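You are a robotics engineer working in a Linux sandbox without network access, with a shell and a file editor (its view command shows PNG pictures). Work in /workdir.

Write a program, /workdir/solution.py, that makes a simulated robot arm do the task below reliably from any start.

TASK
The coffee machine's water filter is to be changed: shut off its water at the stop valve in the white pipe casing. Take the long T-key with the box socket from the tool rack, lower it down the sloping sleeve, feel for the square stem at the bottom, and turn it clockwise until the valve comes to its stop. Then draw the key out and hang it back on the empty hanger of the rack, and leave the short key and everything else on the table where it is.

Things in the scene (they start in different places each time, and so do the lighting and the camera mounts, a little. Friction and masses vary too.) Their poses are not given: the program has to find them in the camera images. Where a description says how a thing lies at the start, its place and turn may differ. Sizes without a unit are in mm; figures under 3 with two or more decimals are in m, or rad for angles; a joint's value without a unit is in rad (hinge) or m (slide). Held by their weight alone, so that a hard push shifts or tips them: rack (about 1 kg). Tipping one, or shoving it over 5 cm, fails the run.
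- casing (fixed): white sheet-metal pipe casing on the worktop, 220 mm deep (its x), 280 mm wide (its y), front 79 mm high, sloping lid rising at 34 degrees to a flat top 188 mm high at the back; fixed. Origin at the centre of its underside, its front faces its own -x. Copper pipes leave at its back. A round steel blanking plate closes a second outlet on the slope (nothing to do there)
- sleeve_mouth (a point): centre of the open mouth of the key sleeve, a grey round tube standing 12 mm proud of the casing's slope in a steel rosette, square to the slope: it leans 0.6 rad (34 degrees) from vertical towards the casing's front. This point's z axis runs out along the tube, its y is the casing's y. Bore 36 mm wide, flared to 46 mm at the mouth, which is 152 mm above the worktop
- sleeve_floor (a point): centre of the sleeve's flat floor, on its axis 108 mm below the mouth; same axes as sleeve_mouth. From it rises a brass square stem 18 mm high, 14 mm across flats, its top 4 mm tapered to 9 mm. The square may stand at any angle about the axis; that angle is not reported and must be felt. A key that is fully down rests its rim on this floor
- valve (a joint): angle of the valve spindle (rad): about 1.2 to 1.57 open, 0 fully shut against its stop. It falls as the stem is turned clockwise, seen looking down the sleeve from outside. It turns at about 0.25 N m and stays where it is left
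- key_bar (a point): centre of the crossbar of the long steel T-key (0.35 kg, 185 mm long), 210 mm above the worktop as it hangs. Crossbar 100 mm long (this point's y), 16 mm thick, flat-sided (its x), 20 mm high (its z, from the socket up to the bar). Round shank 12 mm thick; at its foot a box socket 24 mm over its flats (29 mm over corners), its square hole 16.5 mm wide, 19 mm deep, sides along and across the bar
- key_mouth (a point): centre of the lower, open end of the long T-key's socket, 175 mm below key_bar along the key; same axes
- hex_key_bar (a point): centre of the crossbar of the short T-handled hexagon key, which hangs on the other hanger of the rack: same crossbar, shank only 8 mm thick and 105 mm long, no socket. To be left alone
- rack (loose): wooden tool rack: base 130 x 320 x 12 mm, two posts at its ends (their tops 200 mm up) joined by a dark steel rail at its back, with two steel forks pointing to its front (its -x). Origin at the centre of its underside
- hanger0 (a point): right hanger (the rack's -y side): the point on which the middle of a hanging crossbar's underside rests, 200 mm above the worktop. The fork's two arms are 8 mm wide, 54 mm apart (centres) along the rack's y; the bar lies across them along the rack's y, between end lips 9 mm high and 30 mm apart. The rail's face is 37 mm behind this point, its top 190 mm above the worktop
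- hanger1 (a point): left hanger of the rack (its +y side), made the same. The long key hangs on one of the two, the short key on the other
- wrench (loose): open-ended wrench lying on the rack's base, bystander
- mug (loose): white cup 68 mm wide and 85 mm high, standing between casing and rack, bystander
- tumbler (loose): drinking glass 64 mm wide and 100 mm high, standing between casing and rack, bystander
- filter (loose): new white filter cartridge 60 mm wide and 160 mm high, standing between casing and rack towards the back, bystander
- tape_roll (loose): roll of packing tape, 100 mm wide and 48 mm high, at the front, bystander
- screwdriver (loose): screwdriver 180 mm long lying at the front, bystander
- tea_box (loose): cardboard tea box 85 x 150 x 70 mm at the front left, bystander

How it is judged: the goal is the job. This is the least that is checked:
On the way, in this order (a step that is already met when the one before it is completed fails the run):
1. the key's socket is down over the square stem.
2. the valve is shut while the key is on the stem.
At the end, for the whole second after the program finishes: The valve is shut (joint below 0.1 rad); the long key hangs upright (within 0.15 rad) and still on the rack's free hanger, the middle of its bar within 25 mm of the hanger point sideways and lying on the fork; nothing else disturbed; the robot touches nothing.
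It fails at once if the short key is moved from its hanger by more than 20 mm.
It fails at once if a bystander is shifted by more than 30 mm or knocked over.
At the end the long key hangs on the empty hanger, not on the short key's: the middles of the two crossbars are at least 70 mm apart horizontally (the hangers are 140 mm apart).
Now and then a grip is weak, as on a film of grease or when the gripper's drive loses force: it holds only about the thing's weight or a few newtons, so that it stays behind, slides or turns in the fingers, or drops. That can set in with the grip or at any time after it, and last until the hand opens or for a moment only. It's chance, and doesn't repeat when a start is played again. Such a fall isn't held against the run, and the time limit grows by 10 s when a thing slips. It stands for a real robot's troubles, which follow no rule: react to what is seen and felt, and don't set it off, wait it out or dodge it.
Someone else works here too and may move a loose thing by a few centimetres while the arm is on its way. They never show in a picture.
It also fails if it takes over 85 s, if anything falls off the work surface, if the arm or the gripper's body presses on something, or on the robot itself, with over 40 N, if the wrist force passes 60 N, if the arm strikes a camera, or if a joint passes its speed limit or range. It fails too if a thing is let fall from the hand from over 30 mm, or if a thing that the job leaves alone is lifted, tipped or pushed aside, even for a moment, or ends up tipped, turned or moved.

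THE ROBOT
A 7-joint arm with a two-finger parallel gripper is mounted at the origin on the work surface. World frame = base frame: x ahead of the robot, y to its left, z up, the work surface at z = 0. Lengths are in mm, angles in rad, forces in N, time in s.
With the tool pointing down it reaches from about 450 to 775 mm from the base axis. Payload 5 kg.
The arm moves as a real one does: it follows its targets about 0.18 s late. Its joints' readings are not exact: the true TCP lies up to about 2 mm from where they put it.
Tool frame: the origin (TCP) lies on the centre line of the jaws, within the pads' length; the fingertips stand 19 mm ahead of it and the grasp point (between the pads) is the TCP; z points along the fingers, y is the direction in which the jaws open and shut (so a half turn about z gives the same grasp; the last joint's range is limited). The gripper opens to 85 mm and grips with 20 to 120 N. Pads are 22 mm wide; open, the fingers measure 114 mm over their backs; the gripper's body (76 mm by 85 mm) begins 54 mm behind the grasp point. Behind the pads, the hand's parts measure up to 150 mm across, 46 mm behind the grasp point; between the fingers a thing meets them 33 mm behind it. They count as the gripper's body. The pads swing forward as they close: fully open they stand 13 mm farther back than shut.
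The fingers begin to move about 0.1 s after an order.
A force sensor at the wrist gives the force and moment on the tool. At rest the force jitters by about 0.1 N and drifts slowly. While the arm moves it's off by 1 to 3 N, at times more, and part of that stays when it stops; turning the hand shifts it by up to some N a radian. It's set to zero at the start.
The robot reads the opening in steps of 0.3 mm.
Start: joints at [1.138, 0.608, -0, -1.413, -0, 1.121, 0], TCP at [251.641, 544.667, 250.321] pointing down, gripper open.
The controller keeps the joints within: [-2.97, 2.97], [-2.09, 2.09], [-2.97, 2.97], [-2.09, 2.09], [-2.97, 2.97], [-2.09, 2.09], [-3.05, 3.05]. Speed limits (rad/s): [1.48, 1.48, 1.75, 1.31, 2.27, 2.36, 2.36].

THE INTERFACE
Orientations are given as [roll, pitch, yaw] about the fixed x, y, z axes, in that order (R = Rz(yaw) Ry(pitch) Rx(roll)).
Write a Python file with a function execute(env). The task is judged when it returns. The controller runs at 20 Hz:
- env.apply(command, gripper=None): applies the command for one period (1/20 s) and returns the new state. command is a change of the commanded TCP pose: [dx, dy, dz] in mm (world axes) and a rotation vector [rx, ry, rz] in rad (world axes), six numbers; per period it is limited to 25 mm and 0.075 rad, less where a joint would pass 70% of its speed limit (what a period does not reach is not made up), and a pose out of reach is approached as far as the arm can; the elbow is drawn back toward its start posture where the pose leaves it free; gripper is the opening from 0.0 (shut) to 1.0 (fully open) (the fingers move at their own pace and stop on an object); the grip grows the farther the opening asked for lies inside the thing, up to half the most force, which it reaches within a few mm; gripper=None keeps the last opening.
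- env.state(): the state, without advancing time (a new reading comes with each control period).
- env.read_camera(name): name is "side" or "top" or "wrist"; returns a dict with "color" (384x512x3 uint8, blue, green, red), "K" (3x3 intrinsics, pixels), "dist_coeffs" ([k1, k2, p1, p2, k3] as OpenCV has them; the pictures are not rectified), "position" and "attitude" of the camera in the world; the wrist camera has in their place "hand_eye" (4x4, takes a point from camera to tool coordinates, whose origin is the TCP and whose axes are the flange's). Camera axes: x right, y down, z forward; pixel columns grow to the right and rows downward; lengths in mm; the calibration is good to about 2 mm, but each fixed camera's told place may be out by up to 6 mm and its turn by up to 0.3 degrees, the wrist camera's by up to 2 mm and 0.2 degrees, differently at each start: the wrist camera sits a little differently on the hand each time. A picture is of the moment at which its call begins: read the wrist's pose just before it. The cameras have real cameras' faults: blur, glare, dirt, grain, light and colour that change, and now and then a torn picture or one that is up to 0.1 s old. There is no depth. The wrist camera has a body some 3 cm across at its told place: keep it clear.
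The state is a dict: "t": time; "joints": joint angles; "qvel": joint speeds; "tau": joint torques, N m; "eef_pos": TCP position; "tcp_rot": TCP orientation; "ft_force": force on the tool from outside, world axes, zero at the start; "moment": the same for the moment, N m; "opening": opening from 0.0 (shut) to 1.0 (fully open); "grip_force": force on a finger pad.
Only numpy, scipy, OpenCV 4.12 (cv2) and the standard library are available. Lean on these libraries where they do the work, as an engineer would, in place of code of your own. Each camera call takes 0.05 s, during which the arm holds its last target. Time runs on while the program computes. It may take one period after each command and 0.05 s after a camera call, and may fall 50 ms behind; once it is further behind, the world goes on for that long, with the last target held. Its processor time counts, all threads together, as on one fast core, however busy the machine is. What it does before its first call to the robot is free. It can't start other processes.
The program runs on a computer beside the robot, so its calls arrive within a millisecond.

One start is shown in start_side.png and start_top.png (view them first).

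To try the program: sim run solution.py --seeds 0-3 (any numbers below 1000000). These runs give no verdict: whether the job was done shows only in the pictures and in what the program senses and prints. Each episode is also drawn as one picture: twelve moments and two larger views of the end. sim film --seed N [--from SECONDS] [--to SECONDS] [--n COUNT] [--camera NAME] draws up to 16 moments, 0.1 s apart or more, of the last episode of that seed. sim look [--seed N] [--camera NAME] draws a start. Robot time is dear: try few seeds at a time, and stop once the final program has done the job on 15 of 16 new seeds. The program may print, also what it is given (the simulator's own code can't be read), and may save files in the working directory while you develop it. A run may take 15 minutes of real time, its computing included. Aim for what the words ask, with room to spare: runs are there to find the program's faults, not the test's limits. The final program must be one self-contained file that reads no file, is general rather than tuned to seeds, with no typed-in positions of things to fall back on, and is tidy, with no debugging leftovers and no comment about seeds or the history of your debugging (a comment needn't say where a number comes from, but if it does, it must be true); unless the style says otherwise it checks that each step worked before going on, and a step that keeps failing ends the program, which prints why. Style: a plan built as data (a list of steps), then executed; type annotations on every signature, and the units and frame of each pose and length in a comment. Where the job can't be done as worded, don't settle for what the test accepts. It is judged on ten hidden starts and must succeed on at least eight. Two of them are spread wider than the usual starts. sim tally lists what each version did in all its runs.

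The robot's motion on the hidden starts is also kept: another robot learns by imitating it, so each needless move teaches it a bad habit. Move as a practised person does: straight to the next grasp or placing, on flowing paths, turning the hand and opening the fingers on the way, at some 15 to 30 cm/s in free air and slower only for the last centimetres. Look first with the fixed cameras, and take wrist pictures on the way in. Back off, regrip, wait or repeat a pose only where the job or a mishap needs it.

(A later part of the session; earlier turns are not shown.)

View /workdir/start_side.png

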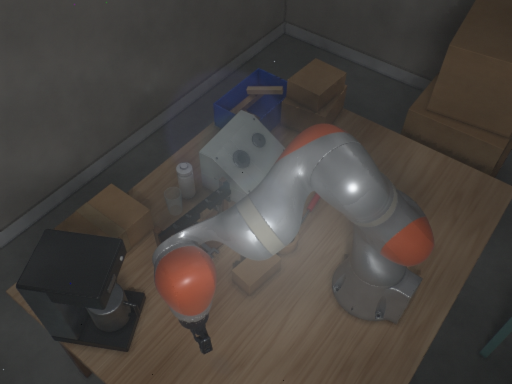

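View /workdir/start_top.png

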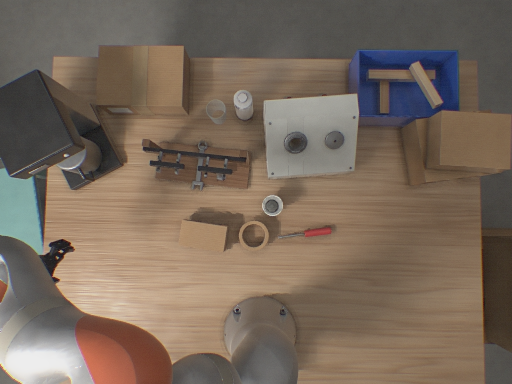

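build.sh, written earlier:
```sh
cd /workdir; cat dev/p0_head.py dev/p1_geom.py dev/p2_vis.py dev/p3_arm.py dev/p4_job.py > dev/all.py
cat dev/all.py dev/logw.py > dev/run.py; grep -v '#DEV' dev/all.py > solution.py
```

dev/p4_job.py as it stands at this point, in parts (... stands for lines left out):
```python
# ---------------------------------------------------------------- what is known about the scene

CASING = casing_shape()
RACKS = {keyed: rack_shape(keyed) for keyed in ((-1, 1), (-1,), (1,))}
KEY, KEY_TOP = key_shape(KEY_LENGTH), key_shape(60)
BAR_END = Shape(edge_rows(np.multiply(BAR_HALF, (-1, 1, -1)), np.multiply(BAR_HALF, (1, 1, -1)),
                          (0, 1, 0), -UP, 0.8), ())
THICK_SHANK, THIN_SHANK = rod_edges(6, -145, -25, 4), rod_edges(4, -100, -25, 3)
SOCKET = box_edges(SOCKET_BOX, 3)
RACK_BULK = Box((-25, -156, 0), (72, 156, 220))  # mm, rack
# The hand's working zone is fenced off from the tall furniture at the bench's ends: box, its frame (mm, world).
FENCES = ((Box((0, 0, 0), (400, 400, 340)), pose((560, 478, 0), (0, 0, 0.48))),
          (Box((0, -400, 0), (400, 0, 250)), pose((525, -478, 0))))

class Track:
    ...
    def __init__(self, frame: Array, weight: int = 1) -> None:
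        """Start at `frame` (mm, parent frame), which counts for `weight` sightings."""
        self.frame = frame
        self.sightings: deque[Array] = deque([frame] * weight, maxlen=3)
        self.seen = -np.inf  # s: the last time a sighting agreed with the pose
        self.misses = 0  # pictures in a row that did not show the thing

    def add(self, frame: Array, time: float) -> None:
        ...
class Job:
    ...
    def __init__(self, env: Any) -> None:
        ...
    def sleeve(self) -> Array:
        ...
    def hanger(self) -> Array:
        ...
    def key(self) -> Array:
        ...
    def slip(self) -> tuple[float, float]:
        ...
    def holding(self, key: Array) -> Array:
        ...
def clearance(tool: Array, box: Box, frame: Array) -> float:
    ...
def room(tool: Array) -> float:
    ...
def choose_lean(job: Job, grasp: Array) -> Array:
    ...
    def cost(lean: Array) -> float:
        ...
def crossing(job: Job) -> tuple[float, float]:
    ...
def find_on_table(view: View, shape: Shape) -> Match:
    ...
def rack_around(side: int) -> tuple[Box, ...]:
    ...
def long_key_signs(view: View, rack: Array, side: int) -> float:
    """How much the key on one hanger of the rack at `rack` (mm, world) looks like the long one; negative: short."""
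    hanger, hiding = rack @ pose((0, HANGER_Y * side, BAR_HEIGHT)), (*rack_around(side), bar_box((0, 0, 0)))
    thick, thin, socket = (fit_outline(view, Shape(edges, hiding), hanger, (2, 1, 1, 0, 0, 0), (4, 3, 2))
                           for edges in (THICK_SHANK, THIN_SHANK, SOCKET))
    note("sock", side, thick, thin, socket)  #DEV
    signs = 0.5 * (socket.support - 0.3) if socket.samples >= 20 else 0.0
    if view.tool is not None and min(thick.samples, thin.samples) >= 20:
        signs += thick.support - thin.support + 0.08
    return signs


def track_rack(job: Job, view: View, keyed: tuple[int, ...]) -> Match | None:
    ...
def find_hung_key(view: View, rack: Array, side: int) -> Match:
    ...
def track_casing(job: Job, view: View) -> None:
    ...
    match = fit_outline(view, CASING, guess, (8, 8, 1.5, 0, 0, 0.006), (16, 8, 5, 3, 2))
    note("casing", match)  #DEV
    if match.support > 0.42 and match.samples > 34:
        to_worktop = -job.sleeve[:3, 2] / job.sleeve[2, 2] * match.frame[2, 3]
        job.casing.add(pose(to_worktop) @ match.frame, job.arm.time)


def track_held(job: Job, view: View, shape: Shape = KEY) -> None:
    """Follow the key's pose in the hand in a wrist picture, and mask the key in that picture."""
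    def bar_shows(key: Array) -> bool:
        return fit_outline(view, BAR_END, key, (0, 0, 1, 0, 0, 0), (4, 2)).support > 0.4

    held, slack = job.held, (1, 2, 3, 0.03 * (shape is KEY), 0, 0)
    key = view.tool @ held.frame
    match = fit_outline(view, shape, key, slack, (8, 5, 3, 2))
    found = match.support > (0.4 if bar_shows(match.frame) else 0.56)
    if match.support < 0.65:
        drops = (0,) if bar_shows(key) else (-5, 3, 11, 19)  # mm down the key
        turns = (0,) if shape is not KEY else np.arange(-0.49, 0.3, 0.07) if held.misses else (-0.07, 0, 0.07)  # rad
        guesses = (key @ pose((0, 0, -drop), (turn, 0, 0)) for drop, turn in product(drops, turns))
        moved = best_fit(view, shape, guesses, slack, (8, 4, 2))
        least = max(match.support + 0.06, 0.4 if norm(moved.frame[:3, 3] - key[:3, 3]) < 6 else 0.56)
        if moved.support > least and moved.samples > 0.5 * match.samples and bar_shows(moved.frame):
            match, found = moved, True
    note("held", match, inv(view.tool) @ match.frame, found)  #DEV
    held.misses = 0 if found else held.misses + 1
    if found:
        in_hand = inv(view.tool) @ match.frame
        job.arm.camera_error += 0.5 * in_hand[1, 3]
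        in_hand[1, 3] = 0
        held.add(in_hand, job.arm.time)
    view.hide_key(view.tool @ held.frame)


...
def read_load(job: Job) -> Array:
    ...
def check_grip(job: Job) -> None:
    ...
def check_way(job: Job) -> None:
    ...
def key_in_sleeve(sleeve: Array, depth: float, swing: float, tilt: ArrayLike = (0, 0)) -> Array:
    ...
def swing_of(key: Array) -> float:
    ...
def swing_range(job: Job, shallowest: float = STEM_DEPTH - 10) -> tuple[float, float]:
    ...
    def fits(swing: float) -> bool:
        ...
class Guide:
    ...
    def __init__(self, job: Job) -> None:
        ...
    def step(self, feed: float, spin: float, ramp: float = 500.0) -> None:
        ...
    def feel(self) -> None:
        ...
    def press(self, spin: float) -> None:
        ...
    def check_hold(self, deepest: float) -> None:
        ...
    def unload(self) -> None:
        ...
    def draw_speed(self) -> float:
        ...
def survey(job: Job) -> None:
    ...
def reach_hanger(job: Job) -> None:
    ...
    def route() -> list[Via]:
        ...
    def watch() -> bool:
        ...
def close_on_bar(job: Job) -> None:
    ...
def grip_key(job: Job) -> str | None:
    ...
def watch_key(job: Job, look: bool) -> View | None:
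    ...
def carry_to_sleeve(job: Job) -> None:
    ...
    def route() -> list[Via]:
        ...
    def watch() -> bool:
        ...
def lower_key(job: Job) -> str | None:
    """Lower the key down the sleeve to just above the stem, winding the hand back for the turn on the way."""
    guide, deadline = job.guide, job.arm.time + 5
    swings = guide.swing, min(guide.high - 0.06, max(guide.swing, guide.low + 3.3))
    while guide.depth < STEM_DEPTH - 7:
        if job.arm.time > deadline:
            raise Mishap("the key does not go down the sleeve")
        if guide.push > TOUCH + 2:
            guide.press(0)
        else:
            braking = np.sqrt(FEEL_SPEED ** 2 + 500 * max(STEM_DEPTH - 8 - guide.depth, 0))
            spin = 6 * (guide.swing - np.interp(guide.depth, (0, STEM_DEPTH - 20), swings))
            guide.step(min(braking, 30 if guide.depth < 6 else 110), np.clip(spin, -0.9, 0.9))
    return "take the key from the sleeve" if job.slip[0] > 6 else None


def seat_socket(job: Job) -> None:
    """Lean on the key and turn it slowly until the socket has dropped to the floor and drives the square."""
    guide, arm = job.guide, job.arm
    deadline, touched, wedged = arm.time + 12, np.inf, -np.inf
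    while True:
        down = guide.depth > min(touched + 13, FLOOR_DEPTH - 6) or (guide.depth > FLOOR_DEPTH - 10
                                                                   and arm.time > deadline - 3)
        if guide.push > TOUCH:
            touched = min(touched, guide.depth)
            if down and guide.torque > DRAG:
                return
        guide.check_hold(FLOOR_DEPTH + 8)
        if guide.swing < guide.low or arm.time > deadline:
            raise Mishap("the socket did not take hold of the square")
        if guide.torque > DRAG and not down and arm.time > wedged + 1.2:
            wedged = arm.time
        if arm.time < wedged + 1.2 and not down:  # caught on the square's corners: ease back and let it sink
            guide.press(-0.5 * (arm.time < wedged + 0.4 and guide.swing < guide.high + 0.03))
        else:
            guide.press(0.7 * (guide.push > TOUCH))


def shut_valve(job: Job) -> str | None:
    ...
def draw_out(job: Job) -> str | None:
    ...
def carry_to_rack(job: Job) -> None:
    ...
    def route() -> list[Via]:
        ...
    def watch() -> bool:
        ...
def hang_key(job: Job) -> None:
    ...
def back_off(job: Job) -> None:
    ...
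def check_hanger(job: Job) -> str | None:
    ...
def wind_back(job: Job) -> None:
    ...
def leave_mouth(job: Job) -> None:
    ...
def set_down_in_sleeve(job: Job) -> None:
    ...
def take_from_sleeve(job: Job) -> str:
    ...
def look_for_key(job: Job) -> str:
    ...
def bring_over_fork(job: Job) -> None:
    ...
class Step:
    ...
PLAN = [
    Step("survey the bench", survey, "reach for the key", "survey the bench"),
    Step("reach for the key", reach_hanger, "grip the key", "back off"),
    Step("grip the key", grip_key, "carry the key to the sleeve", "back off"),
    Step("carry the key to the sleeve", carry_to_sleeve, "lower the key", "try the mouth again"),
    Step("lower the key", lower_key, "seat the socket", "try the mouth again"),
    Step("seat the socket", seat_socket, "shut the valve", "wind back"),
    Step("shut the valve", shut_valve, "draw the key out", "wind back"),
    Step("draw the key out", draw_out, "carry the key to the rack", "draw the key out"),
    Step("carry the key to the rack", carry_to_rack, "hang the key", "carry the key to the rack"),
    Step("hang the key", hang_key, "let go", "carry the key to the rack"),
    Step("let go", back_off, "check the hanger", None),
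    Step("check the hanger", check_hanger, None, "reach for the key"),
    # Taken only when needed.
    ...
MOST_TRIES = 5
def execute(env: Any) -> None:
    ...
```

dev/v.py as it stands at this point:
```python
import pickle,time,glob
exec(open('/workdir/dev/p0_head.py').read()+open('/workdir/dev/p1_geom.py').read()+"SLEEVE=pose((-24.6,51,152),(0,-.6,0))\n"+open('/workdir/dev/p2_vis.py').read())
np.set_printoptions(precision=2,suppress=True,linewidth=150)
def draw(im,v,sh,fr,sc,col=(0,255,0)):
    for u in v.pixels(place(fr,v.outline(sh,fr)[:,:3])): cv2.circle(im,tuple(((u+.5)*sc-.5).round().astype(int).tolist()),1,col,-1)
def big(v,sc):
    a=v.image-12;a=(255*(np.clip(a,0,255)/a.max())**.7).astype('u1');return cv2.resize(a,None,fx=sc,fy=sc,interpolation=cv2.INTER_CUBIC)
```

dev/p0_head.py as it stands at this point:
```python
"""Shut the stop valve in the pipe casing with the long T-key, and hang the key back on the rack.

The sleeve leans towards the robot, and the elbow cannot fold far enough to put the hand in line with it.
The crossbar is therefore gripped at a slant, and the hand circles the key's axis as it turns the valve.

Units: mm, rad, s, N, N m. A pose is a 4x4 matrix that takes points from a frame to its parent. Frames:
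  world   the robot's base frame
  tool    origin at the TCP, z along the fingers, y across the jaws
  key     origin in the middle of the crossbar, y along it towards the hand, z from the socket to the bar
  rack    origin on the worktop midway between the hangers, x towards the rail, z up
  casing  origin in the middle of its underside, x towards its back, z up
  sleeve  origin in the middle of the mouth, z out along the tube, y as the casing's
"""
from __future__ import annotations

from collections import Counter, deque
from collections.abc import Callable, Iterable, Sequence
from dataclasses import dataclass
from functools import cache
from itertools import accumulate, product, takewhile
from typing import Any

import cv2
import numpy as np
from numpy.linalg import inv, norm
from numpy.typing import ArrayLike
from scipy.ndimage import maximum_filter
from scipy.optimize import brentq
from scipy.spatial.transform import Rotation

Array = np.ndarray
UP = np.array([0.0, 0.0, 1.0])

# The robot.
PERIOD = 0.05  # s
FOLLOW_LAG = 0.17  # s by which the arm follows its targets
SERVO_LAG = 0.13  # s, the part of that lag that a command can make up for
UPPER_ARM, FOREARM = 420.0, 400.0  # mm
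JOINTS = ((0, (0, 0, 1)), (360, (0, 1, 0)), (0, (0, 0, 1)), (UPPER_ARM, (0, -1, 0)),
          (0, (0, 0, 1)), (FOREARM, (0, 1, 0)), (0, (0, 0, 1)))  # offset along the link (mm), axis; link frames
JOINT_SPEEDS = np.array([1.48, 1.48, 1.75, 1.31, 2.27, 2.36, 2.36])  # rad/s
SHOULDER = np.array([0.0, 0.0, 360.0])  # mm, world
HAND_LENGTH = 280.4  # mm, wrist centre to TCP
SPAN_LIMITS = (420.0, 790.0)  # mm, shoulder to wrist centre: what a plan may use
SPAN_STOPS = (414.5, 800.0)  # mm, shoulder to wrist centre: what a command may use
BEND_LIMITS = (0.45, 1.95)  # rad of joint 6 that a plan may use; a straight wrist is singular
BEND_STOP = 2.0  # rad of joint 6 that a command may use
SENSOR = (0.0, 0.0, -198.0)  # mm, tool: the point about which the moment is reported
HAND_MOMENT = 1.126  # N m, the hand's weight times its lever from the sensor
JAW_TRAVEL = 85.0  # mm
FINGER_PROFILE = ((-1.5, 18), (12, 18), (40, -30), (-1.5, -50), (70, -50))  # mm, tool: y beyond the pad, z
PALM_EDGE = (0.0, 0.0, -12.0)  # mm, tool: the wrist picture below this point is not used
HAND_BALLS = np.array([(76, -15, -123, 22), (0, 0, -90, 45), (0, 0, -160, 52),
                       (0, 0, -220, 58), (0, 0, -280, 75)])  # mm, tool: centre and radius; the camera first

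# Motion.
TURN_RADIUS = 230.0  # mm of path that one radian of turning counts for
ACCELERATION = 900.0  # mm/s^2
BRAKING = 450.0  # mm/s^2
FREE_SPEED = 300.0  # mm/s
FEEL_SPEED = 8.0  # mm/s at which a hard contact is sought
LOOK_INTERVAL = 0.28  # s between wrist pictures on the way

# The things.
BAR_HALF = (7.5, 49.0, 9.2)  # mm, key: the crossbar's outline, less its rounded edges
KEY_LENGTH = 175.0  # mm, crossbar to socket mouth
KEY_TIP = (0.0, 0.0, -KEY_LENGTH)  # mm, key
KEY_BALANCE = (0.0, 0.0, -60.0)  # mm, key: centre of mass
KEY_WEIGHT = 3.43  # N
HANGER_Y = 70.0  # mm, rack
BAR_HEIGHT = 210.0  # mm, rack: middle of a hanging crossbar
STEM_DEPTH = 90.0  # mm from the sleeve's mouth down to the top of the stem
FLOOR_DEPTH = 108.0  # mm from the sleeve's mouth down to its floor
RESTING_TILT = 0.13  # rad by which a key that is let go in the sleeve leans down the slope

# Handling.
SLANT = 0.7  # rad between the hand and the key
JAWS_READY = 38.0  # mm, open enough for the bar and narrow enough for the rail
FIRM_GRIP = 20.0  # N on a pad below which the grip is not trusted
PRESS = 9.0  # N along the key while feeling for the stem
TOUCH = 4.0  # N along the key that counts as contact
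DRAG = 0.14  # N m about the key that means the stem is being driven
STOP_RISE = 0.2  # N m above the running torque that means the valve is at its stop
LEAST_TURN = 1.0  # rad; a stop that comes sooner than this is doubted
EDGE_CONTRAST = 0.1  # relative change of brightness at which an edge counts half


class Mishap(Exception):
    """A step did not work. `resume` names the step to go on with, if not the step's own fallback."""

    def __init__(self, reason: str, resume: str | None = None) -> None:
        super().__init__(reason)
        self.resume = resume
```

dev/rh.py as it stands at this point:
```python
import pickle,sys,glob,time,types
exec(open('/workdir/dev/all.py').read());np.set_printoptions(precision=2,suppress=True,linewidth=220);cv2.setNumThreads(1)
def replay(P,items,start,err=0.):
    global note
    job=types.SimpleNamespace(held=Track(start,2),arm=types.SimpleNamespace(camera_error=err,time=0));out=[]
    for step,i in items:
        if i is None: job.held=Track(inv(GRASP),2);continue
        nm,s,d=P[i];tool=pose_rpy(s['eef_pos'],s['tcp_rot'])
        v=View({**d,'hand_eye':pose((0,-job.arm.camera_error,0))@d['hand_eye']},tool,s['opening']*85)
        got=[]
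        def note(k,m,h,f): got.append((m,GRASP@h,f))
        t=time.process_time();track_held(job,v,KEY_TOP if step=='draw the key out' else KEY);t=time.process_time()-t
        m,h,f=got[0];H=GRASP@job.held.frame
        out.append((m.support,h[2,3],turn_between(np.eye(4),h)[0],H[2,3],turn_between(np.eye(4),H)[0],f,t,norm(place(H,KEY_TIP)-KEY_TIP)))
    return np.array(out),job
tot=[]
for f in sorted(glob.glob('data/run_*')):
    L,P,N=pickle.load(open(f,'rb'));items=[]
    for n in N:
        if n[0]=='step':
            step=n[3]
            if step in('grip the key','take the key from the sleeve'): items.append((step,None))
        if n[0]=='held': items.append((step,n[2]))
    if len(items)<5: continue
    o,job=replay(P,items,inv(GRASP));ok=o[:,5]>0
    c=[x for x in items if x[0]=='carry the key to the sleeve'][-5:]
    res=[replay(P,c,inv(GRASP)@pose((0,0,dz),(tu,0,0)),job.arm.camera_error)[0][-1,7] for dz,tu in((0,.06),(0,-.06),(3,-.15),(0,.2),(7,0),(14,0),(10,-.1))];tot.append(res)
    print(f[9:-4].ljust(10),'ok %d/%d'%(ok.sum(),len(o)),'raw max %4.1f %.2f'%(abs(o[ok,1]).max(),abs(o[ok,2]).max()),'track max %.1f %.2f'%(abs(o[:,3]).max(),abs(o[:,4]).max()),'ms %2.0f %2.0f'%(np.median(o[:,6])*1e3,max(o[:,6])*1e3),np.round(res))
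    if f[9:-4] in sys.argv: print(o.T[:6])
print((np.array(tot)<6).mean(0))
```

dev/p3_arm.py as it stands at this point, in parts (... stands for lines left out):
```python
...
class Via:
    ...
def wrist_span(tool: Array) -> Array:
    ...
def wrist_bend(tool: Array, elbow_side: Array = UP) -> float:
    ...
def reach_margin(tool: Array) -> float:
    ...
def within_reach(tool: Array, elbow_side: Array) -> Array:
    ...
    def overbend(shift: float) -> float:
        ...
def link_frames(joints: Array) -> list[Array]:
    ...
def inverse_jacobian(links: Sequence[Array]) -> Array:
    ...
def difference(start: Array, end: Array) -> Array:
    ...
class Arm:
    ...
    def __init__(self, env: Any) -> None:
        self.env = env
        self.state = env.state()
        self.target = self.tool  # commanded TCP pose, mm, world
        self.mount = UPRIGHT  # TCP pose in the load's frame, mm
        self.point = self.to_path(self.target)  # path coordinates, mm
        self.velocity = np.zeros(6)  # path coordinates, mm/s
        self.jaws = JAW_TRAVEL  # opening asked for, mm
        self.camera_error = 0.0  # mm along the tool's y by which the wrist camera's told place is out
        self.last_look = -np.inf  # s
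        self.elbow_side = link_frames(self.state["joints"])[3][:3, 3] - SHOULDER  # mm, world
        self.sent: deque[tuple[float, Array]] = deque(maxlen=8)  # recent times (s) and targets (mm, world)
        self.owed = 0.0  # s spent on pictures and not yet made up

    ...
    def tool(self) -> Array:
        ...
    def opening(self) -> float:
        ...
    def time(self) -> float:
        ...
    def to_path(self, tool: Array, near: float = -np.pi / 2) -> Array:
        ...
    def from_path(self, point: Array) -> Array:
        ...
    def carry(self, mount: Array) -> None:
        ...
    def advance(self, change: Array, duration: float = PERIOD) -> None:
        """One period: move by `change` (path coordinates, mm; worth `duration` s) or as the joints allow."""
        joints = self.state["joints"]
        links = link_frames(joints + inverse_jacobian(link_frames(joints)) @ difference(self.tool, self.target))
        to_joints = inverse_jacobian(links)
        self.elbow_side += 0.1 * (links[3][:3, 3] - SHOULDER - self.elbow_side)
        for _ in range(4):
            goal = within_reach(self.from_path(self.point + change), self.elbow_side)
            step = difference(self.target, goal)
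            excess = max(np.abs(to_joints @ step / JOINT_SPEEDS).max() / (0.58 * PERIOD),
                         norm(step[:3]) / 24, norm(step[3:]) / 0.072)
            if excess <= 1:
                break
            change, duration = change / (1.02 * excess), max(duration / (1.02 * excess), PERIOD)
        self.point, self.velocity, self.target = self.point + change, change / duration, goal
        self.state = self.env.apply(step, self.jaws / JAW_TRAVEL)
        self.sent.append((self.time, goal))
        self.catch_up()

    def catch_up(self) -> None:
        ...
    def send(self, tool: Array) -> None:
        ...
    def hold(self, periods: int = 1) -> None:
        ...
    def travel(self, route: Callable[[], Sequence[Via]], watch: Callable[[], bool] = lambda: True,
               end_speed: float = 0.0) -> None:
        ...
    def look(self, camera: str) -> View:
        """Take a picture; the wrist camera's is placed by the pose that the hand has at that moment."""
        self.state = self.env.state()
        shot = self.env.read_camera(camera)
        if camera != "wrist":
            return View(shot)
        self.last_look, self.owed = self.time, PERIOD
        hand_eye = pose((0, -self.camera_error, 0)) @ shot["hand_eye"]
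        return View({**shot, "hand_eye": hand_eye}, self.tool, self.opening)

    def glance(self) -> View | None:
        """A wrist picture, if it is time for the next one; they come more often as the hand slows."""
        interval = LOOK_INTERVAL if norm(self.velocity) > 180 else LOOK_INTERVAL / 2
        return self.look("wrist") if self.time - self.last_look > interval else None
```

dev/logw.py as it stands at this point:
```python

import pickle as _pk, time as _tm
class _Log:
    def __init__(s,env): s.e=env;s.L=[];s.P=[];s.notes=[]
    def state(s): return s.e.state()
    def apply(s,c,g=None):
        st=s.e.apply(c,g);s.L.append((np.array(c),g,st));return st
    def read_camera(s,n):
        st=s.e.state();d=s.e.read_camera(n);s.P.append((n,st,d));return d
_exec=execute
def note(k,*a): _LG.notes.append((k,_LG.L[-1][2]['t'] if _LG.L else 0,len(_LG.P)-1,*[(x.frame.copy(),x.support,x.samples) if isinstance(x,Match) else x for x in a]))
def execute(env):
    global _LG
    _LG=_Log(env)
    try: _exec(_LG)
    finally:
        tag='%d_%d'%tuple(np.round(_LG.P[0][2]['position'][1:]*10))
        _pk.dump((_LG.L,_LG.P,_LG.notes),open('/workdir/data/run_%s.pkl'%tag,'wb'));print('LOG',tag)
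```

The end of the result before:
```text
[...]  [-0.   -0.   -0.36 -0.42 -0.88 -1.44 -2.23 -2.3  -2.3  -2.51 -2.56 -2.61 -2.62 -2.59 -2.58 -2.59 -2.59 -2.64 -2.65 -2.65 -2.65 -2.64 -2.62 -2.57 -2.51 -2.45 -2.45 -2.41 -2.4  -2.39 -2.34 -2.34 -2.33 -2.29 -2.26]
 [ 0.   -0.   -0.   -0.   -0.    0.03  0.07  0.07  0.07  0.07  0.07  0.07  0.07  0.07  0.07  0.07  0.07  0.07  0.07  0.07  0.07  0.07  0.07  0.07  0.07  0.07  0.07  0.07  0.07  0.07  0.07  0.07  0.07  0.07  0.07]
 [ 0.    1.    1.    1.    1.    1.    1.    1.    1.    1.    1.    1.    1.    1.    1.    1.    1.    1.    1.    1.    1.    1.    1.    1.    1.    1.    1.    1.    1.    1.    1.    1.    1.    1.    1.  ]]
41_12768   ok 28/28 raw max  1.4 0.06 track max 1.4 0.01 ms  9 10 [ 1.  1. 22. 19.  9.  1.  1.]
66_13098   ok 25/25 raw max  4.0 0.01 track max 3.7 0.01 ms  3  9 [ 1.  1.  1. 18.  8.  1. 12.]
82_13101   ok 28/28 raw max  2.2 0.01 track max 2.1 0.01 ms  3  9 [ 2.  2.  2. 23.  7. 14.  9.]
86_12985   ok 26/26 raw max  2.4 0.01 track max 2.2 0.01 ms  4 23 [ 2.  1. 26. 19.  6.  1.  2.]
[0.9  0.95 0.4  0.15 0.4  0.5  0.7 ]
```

```bash
cd /workdir && python3 - <<'E'
exec(open('dev/ed.py').read()); R=F('p4_job.py')
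R.between('def track_held','        in_hand = inv','''def bar_end_shows(view: View, key: Array) -> bool:
    """Whether the picture has the dark crossbar's far end where it would be for a key at `key` (mm, world)."""
    shades = []
    for height in (2.5 - BAR_HALF[2], -2.5 - BAR_HALF[2]):  # mm, key: just on the bar, just under it
        pixels = view.pixels(place(key, [(across, BAR_HALF[1], height) for across in range(-5, 6)]))
        shades.append(cv2.remap(view.image, np.float32([pixels]), None, cv2.INTER_LINEAR)[0].sum(1))
    return bool(np.median(shades[1] / shades[0]) > 1.5)


def track_held(job: Job, view: View, shape: Shape = KEY) -> None:
    """Follow the key's pose in the hand in a wrist picture, and mask the key in that picture."""
    held, slack = job.held, (1, 2, 3, 0.03 * (shape is KEY), 0, 0)
    key = view.tool @ held.frame
    match = fit_outline(view, shape, key, slack, (8, 5, 3, 2))
    found = match.support > (0.4 if bar_end_shows(view, match.frame) else 0.56)
    if match.support < 0.65:
        turns = np.arange(-0.49, 0.3, 0.07) if match.support < 0.56 else (-0.07, 0, 0.07)  # rad about the pads
        guesses = []
        for turn in turns if shape is KEY else (0,):
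            slides = (key @ pose((0, 0, -drop), (turn, 0, 0)) for drop in sorted(range(-24, 25, 3), key=abs))
            guesses += islice((slide for slide in slides if bar_end_shows(view, slide)), 1)
        moved = best_fit(view, shape, guesses, slack, (8, 4, 2))
        least = max(match.support + 0.06, 0.4 if norm(moved.frame[:3, 3] - key[:3, 3]) < 6 else 0.5)
        if moved.support > least and moved.samples > 0.5 * match.samples and bar_end_shows(view, moved.frame):
            match, found = moved, True
    note("held", match, inv(view.tool) @ match.frame, found, bar_end_shows(view, match.frame))  #DEV
    if found:
''')
R('''        self.misses = 0  # pictures in a row that did not show the thing
''','')
R.between('BAR_END = ','THICK_SHANK','')
R=F('p0_head.py');R('accumulate, product','accumulate, islice, product')
R=F('rh.py');R('def note(k,m,h,f): got.append((m,GRASP@h,f))','def note(k,m,h,f,b): got.append((m,GRASP@h,f+2*b))');R("ok=o[:,5]>0","ok=o[:,5]%2>0");R("'ok %d/%d'%(ok.sum(),len(o))","'ok %d/%d bar %d'%(ok.sum(),len(o),(o[:,5]>1).sum())")
E
sh dev/build.sh;python3 dev/rh.py
```

```text
-10_13027  ok 26/26 bar 25 raw max  7.7 0.12 track max 1.6 0.01 ms  8 29 [ 2.  4.  3.  1.  7. 17. 17.]
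-64_13017  ok 32/32 bar 32 raw max  2.5 0.01 track max 2.4 0.01 ms  7 33 [ 1.  1.  1.  1.  1. 14.  4.]
11_13070   ok 27/27 bar 27 raw max  1.2 0.01 track max 1.2 0.01 ms  3 10 [ 1.  1.  1.  1.  4. 17. 17.]
135_13062  ok 25/25 bar 25 raw max  2.1 0.01 track max 1.7 0.01 ms  3 27 [ 1.  1.  1.  1.  9. 14. 19.]
156_13042  ok 28/28 bar 28 raw max  2.4 0.01 track max 1.8 0.01 ms  8 25 [ 1.  1.  0.  1.  7. 14.  1.]
159_12970  ok 29/29 bar 29 raw max  1.9 0.01 track max 1.7 0.01 ms  3  8 [1. 1. 1. 1. 5. 1. 1.]
165_13057  ok 30/30 bar 30 raw max  1.4 0.01 track max 1.3 0.01 ms  3  8 [ 1.  1.  1.  1.  1. 14.  8.]
203_13048  ok 24/30 bar 24 raw max  3.5 0.03 track max 3.4 0.03 ms  8 32 [ 2.  4.  4.  2.  4. 18. 17.]
230_12927  ok 26/27 bar 26 raw max  1.8 0.01 track max 1.6 0.01 ms  3 28 [1. 1. 0. 1. 8. 1. 2.]
248_12954  ok 23/23 bar 23 raw max  2.2 0.02 track max 2.0 0.02 ms  3 24 [ 4.  4.  4.  4.  4. 21. 20.]
281_12897  ok 22/22 bar 22 raw max  3.0 0.01 track max 2.9 0.01 ms  3 25 [ 3.  3.  3.  3.  3. 14. 10.]
289_13086  ok 38/40 bar 37 raw max  7.1 0.13 track max 6.9 0.13 ms  4 28 [ 2.  2.  2.  2.  2. 16. 17.]
325_12894  ok 34/34 bar 33 raw max  3.3 0.05 track max 2.9 0.04 ms  3 27 [ 1.  1.  1.  1.  1. 14.  1.]
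332_13057  ok 28/28 bar 28 raw max  1.7 0.01 track max 1.6 0.01 ms  3 26 [ 2.  2.  2.  2.  6. 14. 21.]
333_13048  ok 30/32 bar 30 raw max  0.7 0.02 track max 0.5 0.01 ms  8 26 [ 1.  1.  1.  1.  7. 14.  1.]
360_12923  ok 34/35 bar 34 raw max  2.2 0.07 track max 2.2 0.07 ms 24 29 [13. 13.  9. 35.  7. 14. 30.]
41_12768   ok 28/28 bar 28 raw max  6.3 0.14 track max 1.2 0.01 ms  8 27 [1. 1. 1. 1. 1. 1. 1.]
66_13098   ok 25/25 bar 25 raw max  4.0 0.01 track max 3.7 0.01 ms  3 23 [ 1.  1.  1.  1.  1. 14.  1.]
82_13101   ok 28/28 bar 28 raw max  2.2 0.01 track max 2.1 0.01 ms  3  9 [ 1.  1.  1.  1.  1. 14. 21.]
86_12985   ok 26/26 bar 26 raw max  7.3 0.12 track max 2.1 0.01 ms  3 25 [ 1.  1.  1.  1.  5. 15.  1.]
[0.95 0.95 0.95 0.95 0.7  0.15 0.45]
<string>:779: RuntimeWarning: divide by zero encountered in divide
```

```bash
cd /workdir && python3 - <<'E'
exec(open('dev/ed.py').read()); R=F('p4_job.py')
R.between('def bar_end_shows','        in_hand = inv','''def bar_end_step(view: View, key: Array, drops: ArrayLike = (0,)) -> Array:
    """Brightness just under the dark crossbar's far end over that just on it, for a key at `key` (mm, world).

    There is one ratio for each of `drops` (mm) by which the key may have slid down.
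    """
    spots = np.array([(across, BAR_HALF[1], height - BAR_HALF[2]) for height in (-2.5, 2.5) for across in range(-5, 6)])
    pixels = view.pixels(place(key, spots - np.outer(drops, UP)[:, None])).astype(np.float32)
    under, on = np.hsplit(cv2.remap(view.image, pixels, None, cv2.INTER_LINEAR).sum(2) + 1, 2)
    return np.median(under / on, axis=1)


def track_held(job: Job, view: View, shape: Shape = KEY) -> None:
    """Follow the key's pose in the hand in a wrist picture, and mask the key in that picture."""
    held, slack = job.held, (1, 2, 3, 0.03 * (shape is KEY), 0, 0)
    key = view.tool @ held.frame
    match = fit_outline(view, shape, key, slack, (8, 5, 3, 2))
    found = bar_end_step(view, match.frame)[0] > 1.5
    if match.support < 0.62 or not found:
        drops, guesses = np.arange(-24, 25, 2), []  # mm
        for turn in np.arange(-0.49, 0.3, 0.07) if shape is KEY else (0,):
            turned = key @ pose(turn=(turn, 0, 0))
            guesses.append(turned @ pose((0, 0, -drops[bar_end_step(view, turned, drops).argmax()])))
        moved = best_fit(view, shape, guesses, slack, (8, 4, 2))
        if (moved.support > max(match.support + 0.1, 0.45) and moved.samples > 0.5 * match.samples
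                and bar_end_step(view, moved.frame)[0] > 1.5):
            match, found = moved, True
    note("held", match, inv(view.tool) @ match.frame, bool(found and match.support > 0.4), found)  #DEV
    if found and match.support > 0.4:
''')
R=F('p0_head.py');R('accumulate, islice, product','accumulate, product')
R=F('rh.py');R("    if f[9:-4] in","    bad=[(i,*r[:3].round(2).tolist()) for i,r in enumerate(o) if r[5]%2 and abs(r[2])>.05 and '360' not in f]\n    if bad: print('    ',bad)\n    if f[9:-4] in")
E
sh dev/build.sh;python3 dev/rh.py
```

```text
-10_13027  ok 25/26 bar 25 raw max  7.1 0.11 track max 1.5 0.01 ms  4 26 [17.  3. 17. 17.  7. 17. 17.]
     [(24, 0.69, -7.1, 0.11)]
-64_13017  ok 32/32 bar 32 raw max  6.1 0.11 track max 2.3 0.01 ms  3 24 [1. 1. 1. 1. 7. 1. 1.]
     [(7, 0.68, -6.05, 0.11), (10, 0.7, -6.04, 0.11)]
11_13070   ok 27/27 bar 27 raw max  1.2 0.01 track max 1.2 0.01 ms  3 22 [10.  1.  3.  7.  7. 17. 17.]
135_13062  ok 25/25 bar 25 raw max  2.1 0.01 track max 1.7 0.01 ms  3 22 [1. 1. 1. 1. 7. 1. 2.]
156_13042  ok 28/28 bar 28 raw max  2.4 0.01 track max 1.8 0.01 ms 21 25 [1. 1. 1. 1. 7. 1. 0.]
159_12970  ok 29/29 bar 29 raw max  1.9 0.01 track max 1.7 0.01 ms  3 23 [1. 1. 1. 1. 1. 1. 1.]
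165_13057  ok 30/30 bar 30 raw max  1.4 0.01 track max 1.3 0.01 ms  3 23 [ 1.  8. 20.  1.  1.  1. 13.]
203_13048  ok 24/30 bar 24 raw max  3.5 0.03 track max 3.4 0.03 ms 20 22 [ 6.  4. 15. 17.  7. 17. 18.]
230_12927  ok 26/27 bar 26 raw max  6.6 0.11 track max 1.7 0.01 ms  3 23 [1. 1. 1. 1. 7. 1. 1.]
     [(9, 0.68, -5.78, 0.11), (19, 0.73, -6.65, 0.11)]
248_12954  ok 23/23 bar 23 raw max  2.2 0.02 track max 2.0 0.02 ms  3 23 [4. 4. 4. 4. 4. 4. 4.]
281_12897  ok 22/22 bar 22 raw max  3.0 0.01 track max 2.9 0.01 ms  3 23 [3. 3. 3. 3. 3. 3. 3.]
289_13086  ok 35/40 bar 36 raw max  7.2 0.13 track max 7.1 0.13 ms  3 24 [16.  1. 16. 16.  7. 16. 17.]
     [(36, 0.57, -0.13, 0.13), (37, 0.52, 0.15, 0.13), (39, 0.47, 1.08, 0.11)]
325_12894  ok 33/34 bar 33 raw max  3.1 0.05 track max 2.8 0.04 ms  3 22 [ 7. 10. 20. 35.  7. 14. 21.]
332_13057  ok 28/28 bar 28 raw max  1.7 0.01 track max 1.6 0.01 ms  3 22 [2. 2. 2. 2. 7. 2. 2.]
333_13048  ok 30/32 bar 30 raw max  0.7 0.02 track max 0.5 0.01 ms 12 23 [1. 1. 1. 1. 7. 1. 1.]
360_12923  ok 32/35 bar 34 raw max 10.6 0.27 track max 2.4 0.07 ms 21 23 [13. 13. 13. 35. 13. 14. 21.]
41_12768   ok 28/28 bar 28 raw max  8.8 0.21 track max 1.4 0.01 ms 12 23 [6. 1. 1. 1. 7. 1. 1.]
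     [(27, 0.49, -8.82, -0.21)]
66_13098   ok 25/25 bar 25 raw max  4.0 0.01 track max 3.7 0.01 ms  3 22 [1. 1. 1. 1. 1. 1. 1.]
82_13101   ok 28/28 bar 28 raw max  2.2 0.01 track max 2.1 0.01 ms  3 23 [ 1.  8. 27.  1.  7. 14. 21.]
86_12985   ok 26/26 bar 26 raw max  2.4 0.01 track max 2.2 0.01 ms  3 23 [1. 1. 1. 1. 7. 1. 7.]
[0.65 0.8  0.65 0.7  0.25 0.65 0.55]
```

```bash
cd /workdir && python3 - <<'E'
exec(open('dev/ed.py').read()); R=F('p4_job.py')
R.between('    if match.support < 0.62 or','    note("held"','''    if match.support < 0.62 or not found:
        drops, guesses = np.array(sorted(range(-24, 25, 2), key=abs)), []  # mm
        for turn in np.arange(-0.42, 0.3, 0.07) if shape is KEY else (0,):
            turned = key @ pose(turn=(turn, 0, 0))
            steps = bar_end_step(view, turned, drops)
            likely = {(steps > BAR_CONTRAST).argmax()} | (set() if found else {steps.argmax()})
            guesses += [turned @ pose((0, 0, -drops[index])) for index in likely]
        moved = best_fit(view, shape, guesses, slack, (8, 4, 2))
        if (bar_end_step(view, moved.frame)[0] > BAR_CONTRAST and moved.support > max(match.support + 0.05, 0.45)
                and moved.support * moved.samples > (1.05 if found else 0.8) * match.support * match.samples):
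            match, found = moved, True
''')
R('match.frame)[0] > 1.5','match.frame)[0] > BAR_CONTRAST')
R=F('p0_head.py');R('''EDGE_CONTRAST = 0.1''','''BAR_CONTRAST = 1.5  # least ratio of brightness between the crossbar's background and the crossbar
EDGE_CONTRAST = 0.1''')
E
sh dev/build.sh;python3 dev/rh.py
```

```text
-10_13027  ok 25/26 bar 25 raw max  1.7 0.01 track max 1.5 0.01 ms  4 36 [ 2.  4.  3.  1.  7. 17. 17.]
-64_13017  ok 32/32 bar 32 raw max  2.5 0.01 track max 2.4 0.01 ms  3 22 [1. 1. 1. 1. 1. 1. 1.]
11_13070   ok 27/27 bar 27 raw max  1.2 0.01 track max 1.2 0.01 ms  3 21 [ 1.  1.  1.  1.  1. 17. 16.]
135_13062  ok 25/25 bar 25 raw max  2.1 0.01 track max 1.7 0.01 ms  3 21 [1. 1. 1. 1. 7. 1. 1.]
156_13042  ok 28/28 bar 28 raw max  2.4 0.01 track max 1.8 0.01 ms 20 23 [1. 1. 0. 1. 7. 1. 0.]
159_12970  ok 29/29 bar 29 raw max  1.9 0.01 track max 1.7 0.01 ms  3 20 [1. 1. 1. 1. 1. 1. 1.]
165_13057  ok 30/30 bar 30 raw max  1.4 0.01 track max 1.3 0.01 ms  2 19 [1. 1. 1. 1. 1. 1. 1.]
203_13048  ok 25/30 bar 25 raw max  8.6 0.06 track max 3.7 0.03 ms 20 35 [ 2.  4.  4.  2.  2. 17. 15.]
     [(0, 0.52, -8.64, -0.06)]
230_12927  ok 26/27 bar 26 raw max  1.8 0.01 track max 1.6 0.01 ms  3 27 [1. 1. 0. 1. 1. 1. 1.]
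248_12954  ok 23/23 bar 23 raw max  2.2 0.02 track max 2.0 0.02 ms  3 20 [4. 4. 4. 4. 4. 4. 4.]
281_12897  ok 22/22 bar 22 raw max  3.0 0.01 track max 2.9 0.01 ms  3 22 [3. 3. 3. 3. 3. 3. 3.]
289_13086  ok 35/40 bar 37 raw max 10.9 0.11 track max 6.9 0.01 ms  4 32 [ 2.  2.  2.  2.  2. 16. 16.]
     [(37, 0.49, 10.91, -0.11)]
325_12894  ok 33/34 bar 33 raw max  2.8 0.05 track max 2.6 0.05 ms  3 34 [ 1.  1.  1.  1.  1. 14.  1.]
332_13057  ok 28/28 bar 28 raw max  1.7 0.01 track max 1.6 0.01 ms  3 20 [2. 2. 1. 2. 7. 2. 2.]
333_13048  ok 30/32 bar 30 raw max  0.7 0.02 track max 0.5 0.01 ms 11 35 [1. 1. 1. 1. 1. 1. 1.]
360_12923  ok 32/35 bar 34 raw max  3.0 0.08 track max 2.7 0.07 ms 18 26 [13. 13. 13. 13. 13. 14. 21.]
41_12768   ok 28/28 bar 28 raw max  4.8 0.14 track max 1.4 0.01 ms 11 20 [1. 1. 1. 1. 1. 1. 1.]
     [(27, 0.58, 4.78, -0.14)]
66_13098   ok 25/25 bar 25 raw max  4.0 0.01 track max 3.7 0.01 ms  3 20 [1. 1. 1. 1. 1. 1. 1.]
82_13101   ok 28/28 bar 28 raw max  2.2 0.01 track max 2.1 0.01 ms  3 20 [ 1.  1.  1.  1.  1. 14. 10.]
86_12985   ok 26/26 bar 26 raw max  2.4 0.01 track max 2.2 0.01 ms  3 20 [ 1.  1.  1.  1.  1.  1. 19.]
[0.95 0.95 0.95 0.95 0.75 0.65 0.65]
```

```bash
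cd /workdir && python3 - <<'E'
exec(open('dev/ed.py').read()); R=F('p4_job.py')
R.between('    guide, deadline = job.guide, job.arm.time + 5','def seat_socket','''    guide, arm = job.guide, job.arm
    swings = guide.swing, min(guide.high - 0.06, max(guide.swing, guide.low + 3.3))
    touched, snags = -np.inf, 0
    while guide.depth < STEM_DEPTH - 7:
        if guide.push > TOUCH + 2:
            touched, snags = arm.time, snags + 1
        if snags > 12 and guide.depth > STEM_DEPTH - 30:
            raise Mishap("the key has slid down in the fingers", "take the key from the sleeve")
        if snags > 12:
            raise Mishap("the key does not go down the sleeve")
        if arm.time < touched + 0.25:
            guide.press(0)
        else:
            braking = np.sqrt(FEEL_SPEED ** 2 + 500 * max(STEM_DEPTH - 8 - guide.depth, 0))
            spin = 6 * (guide.swing - np.interp(guide.depth, (0, STEM_DEPTH - 20), swings))
            guide.step(min(braking, 30 if guide.depth < 6 else 110), np.clip(spin, -0.9, 0.9))
    return "take the key from the sleeve" if job.slip[0] > 6 else None


''')
R=F('p3_arm.py')
R('''        self.last_look = -np.inf  # s
''','''        self.since_look = 0  # periods since the last wrist picture
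''')
R('''        self.sent.append((self.time, goal))
''','''        self.sent.append((self.time, goal))
        self.since_look += 1
''')
R('self.last_look, self.owed = self.time, PERIOD','self.since_look, self.owed = 0, PERIOD')
R('''        interval = LOOK_INTERVAL if norm(self.velocity) > 180 else LOOK_INTERVAL / 2
        return self.look("wrist") if self.time - self.last_look > interval else None
''','''        return self.look("wrist") if self.since_look >= (5 if norm(self.velocity) > 180 else 2) else None
''')
R=F('p0_head.py');R('''LOOK_INTERVAL = 0.28  # s between wrist pictures on the way
''','')
R=F('logw.py');R("_LG.L,_LG.P,","_LG.L,_LG.P[:130],")
E
sh dev/build.sh; python3 dev/show.py 289_13086 14 30 | cut -c1-200
```

View /workdir/w.png

```text

14.25 p23 step shut the valve 
16.55 p23 step draw the key out 
17.25 p24 held r-0.5 0.21/28 [-0.3 -1.9 -3.1] 0.000 | 
17.55 p24 step look for the key 
17.75 p24 step take the key from the sleeve 
18.65 p25 rest 0.54/94 [ 504.6 -221.8  197. ] -2.817 | 
20.25 p25 step seat the socket 
21.15 p25 step shut the valve 
21.60 p25 step draw the key out 
22.25 p26 held r-0.0 0.42/26 [-1.1  0.1 -1.5] 0.000 | 
22.55 p27 held r-0.0 0.43/34 [ -0.9   0.2 -11.4] 0.000 | 
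22.70 p28 held r-0.0 0.29/26 [-1.1 -0.  -1.2] 0.000 | 
22.85 p29 held r-0.0 0.37/60 [ -0.8   0.6 -24.8] 0.000 | 
23.00 p30 held r0.0 0.34/47 [ -1.2  -1.  -15.2] 0.000 | 
23.15 p31 held r-0.0 0.33/47 [ -1.1  -0.5 -16.1] 0.000 | 
23.15 p31 step carry the key to the rack 
23.30 p32 held r-2.3 0.53/115 [-1.  -0.8  0.9] 0.000 | rack 0.48/107 [531.8 252.2   0.4] 0.099 | 
23.47 p33 held r-2.1 0.54/115 [-1.  -0.9  1. ] 0.000 | rack 0.60/106 [526.1 256.3   2. ] 0.161 | 
23.79 p34 held r-3.5 0.57/115 [-1.  -0.6 -0.4] 0.000 | rack 0.63/155 [526.  256.2   1.9] 0.156 | 
24.07 p35 held r-3.0 0.53/116 [-0.5 -0.8 -0.1] 0.000 | rack 0.68/190 [524.7 254.9   2.1] 0.152 | 
24.38 p36 held r-2.9 0.54/116 [-0.6 -0.8 -0.1] 0.000 | rack 0.68/227 [523.9 255.4   1. ] 0.154 | 
24.66 p37 held r-2.0 0.51/116 [-0.3 -0.9  1.2] 0.000 | rack 0.68/248 [522.6 255.    0.6] 0.157 | 
24.95 p38 held r-2.7 0.55/116 [-0.7 -0.8  0. ] 0.000 | rack 0.70/244 [521.4 253.    0.9] 0.159 | 
25.23 p39 held r-4.1 0.44/116 [-0.6 -1.1  0.6] 0.000 | rack 0.68/232 [520.2 251.6   1.4] 0.160 | 
25.52 p40 held r-2.2 0.49/116 [-0.7 -1.1  0.8] 0.000 | rack 0.62/207 [519.3 251.9   1. ] 0.159 | 
25.81 p41 held r-4.5 0.54/116 [-0.5 -1.5  2.1] 0.000 | rack 0.68/152 [518.7 252.4   0.3] 0.161 | 
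26.12 p42 held r-5.2 0.60/113 [-0.7 -0.6  2.7] 0.000 | rack 0.65/113 [517.4 251.8   0.8] 0.159 | 
26.39 p43 held r-6.2 0.59/116 [-0.3 -0.9  1. ] 0.000 | rack 0.71/69 [516.9 250.1   0.7] 0.159 | 
26.54 p44 held r-5.6 0.57/115 [-0.2 -1.2  1.3] 0.000 | rack 0.70/69 [516.3 249.8   0.3] 0.155 | 
26.79 p45 held r-6.2 0.48/115 [-0.1 -1.3  0.8] 0.000 | rack 0.59/97 [517.3 249.3   1.1] 0.161 | 
26.94 p46 held r-4.5 0.43/115 [-0.4 -1.3  0.8] 0.000 | rack 0.69/92 [517.7 249.1   1.3] 0.160 | 
27.10 p47 held r-35.1 0.46/128 [  0.7  -2.2 -14.2] -0.000 | rack 0.72/98 [517.8 249.2   1.4] 0.160 | 
27.27 p48 held r-6.3 0.45/122 [-0.  -1.9 -8.2] 0.000 | rack 0.71/98 [518.  249.2   1.4] 0.160 | 
27.43 p49 held r-14.7 0.49/123 [ 0.3 -1.2 -9.2] 0.000 | rack 0.57/99 [518.2 249.6   1.1] 0.161 | 
27.60 p50 held r-29.0 0.39/136 [  0.5  -2.  -20. ] 0.000 | rack 0.70/90 [518.2 249.5   1.2] 0.160 | 
28.08 p50 step hang the key 
28.38 p50 step let go 
29.38 p50 step check the hanger 
29.38 p51 rack 0.70/150 [518.2 249.5   1.7] 0.160 |
```

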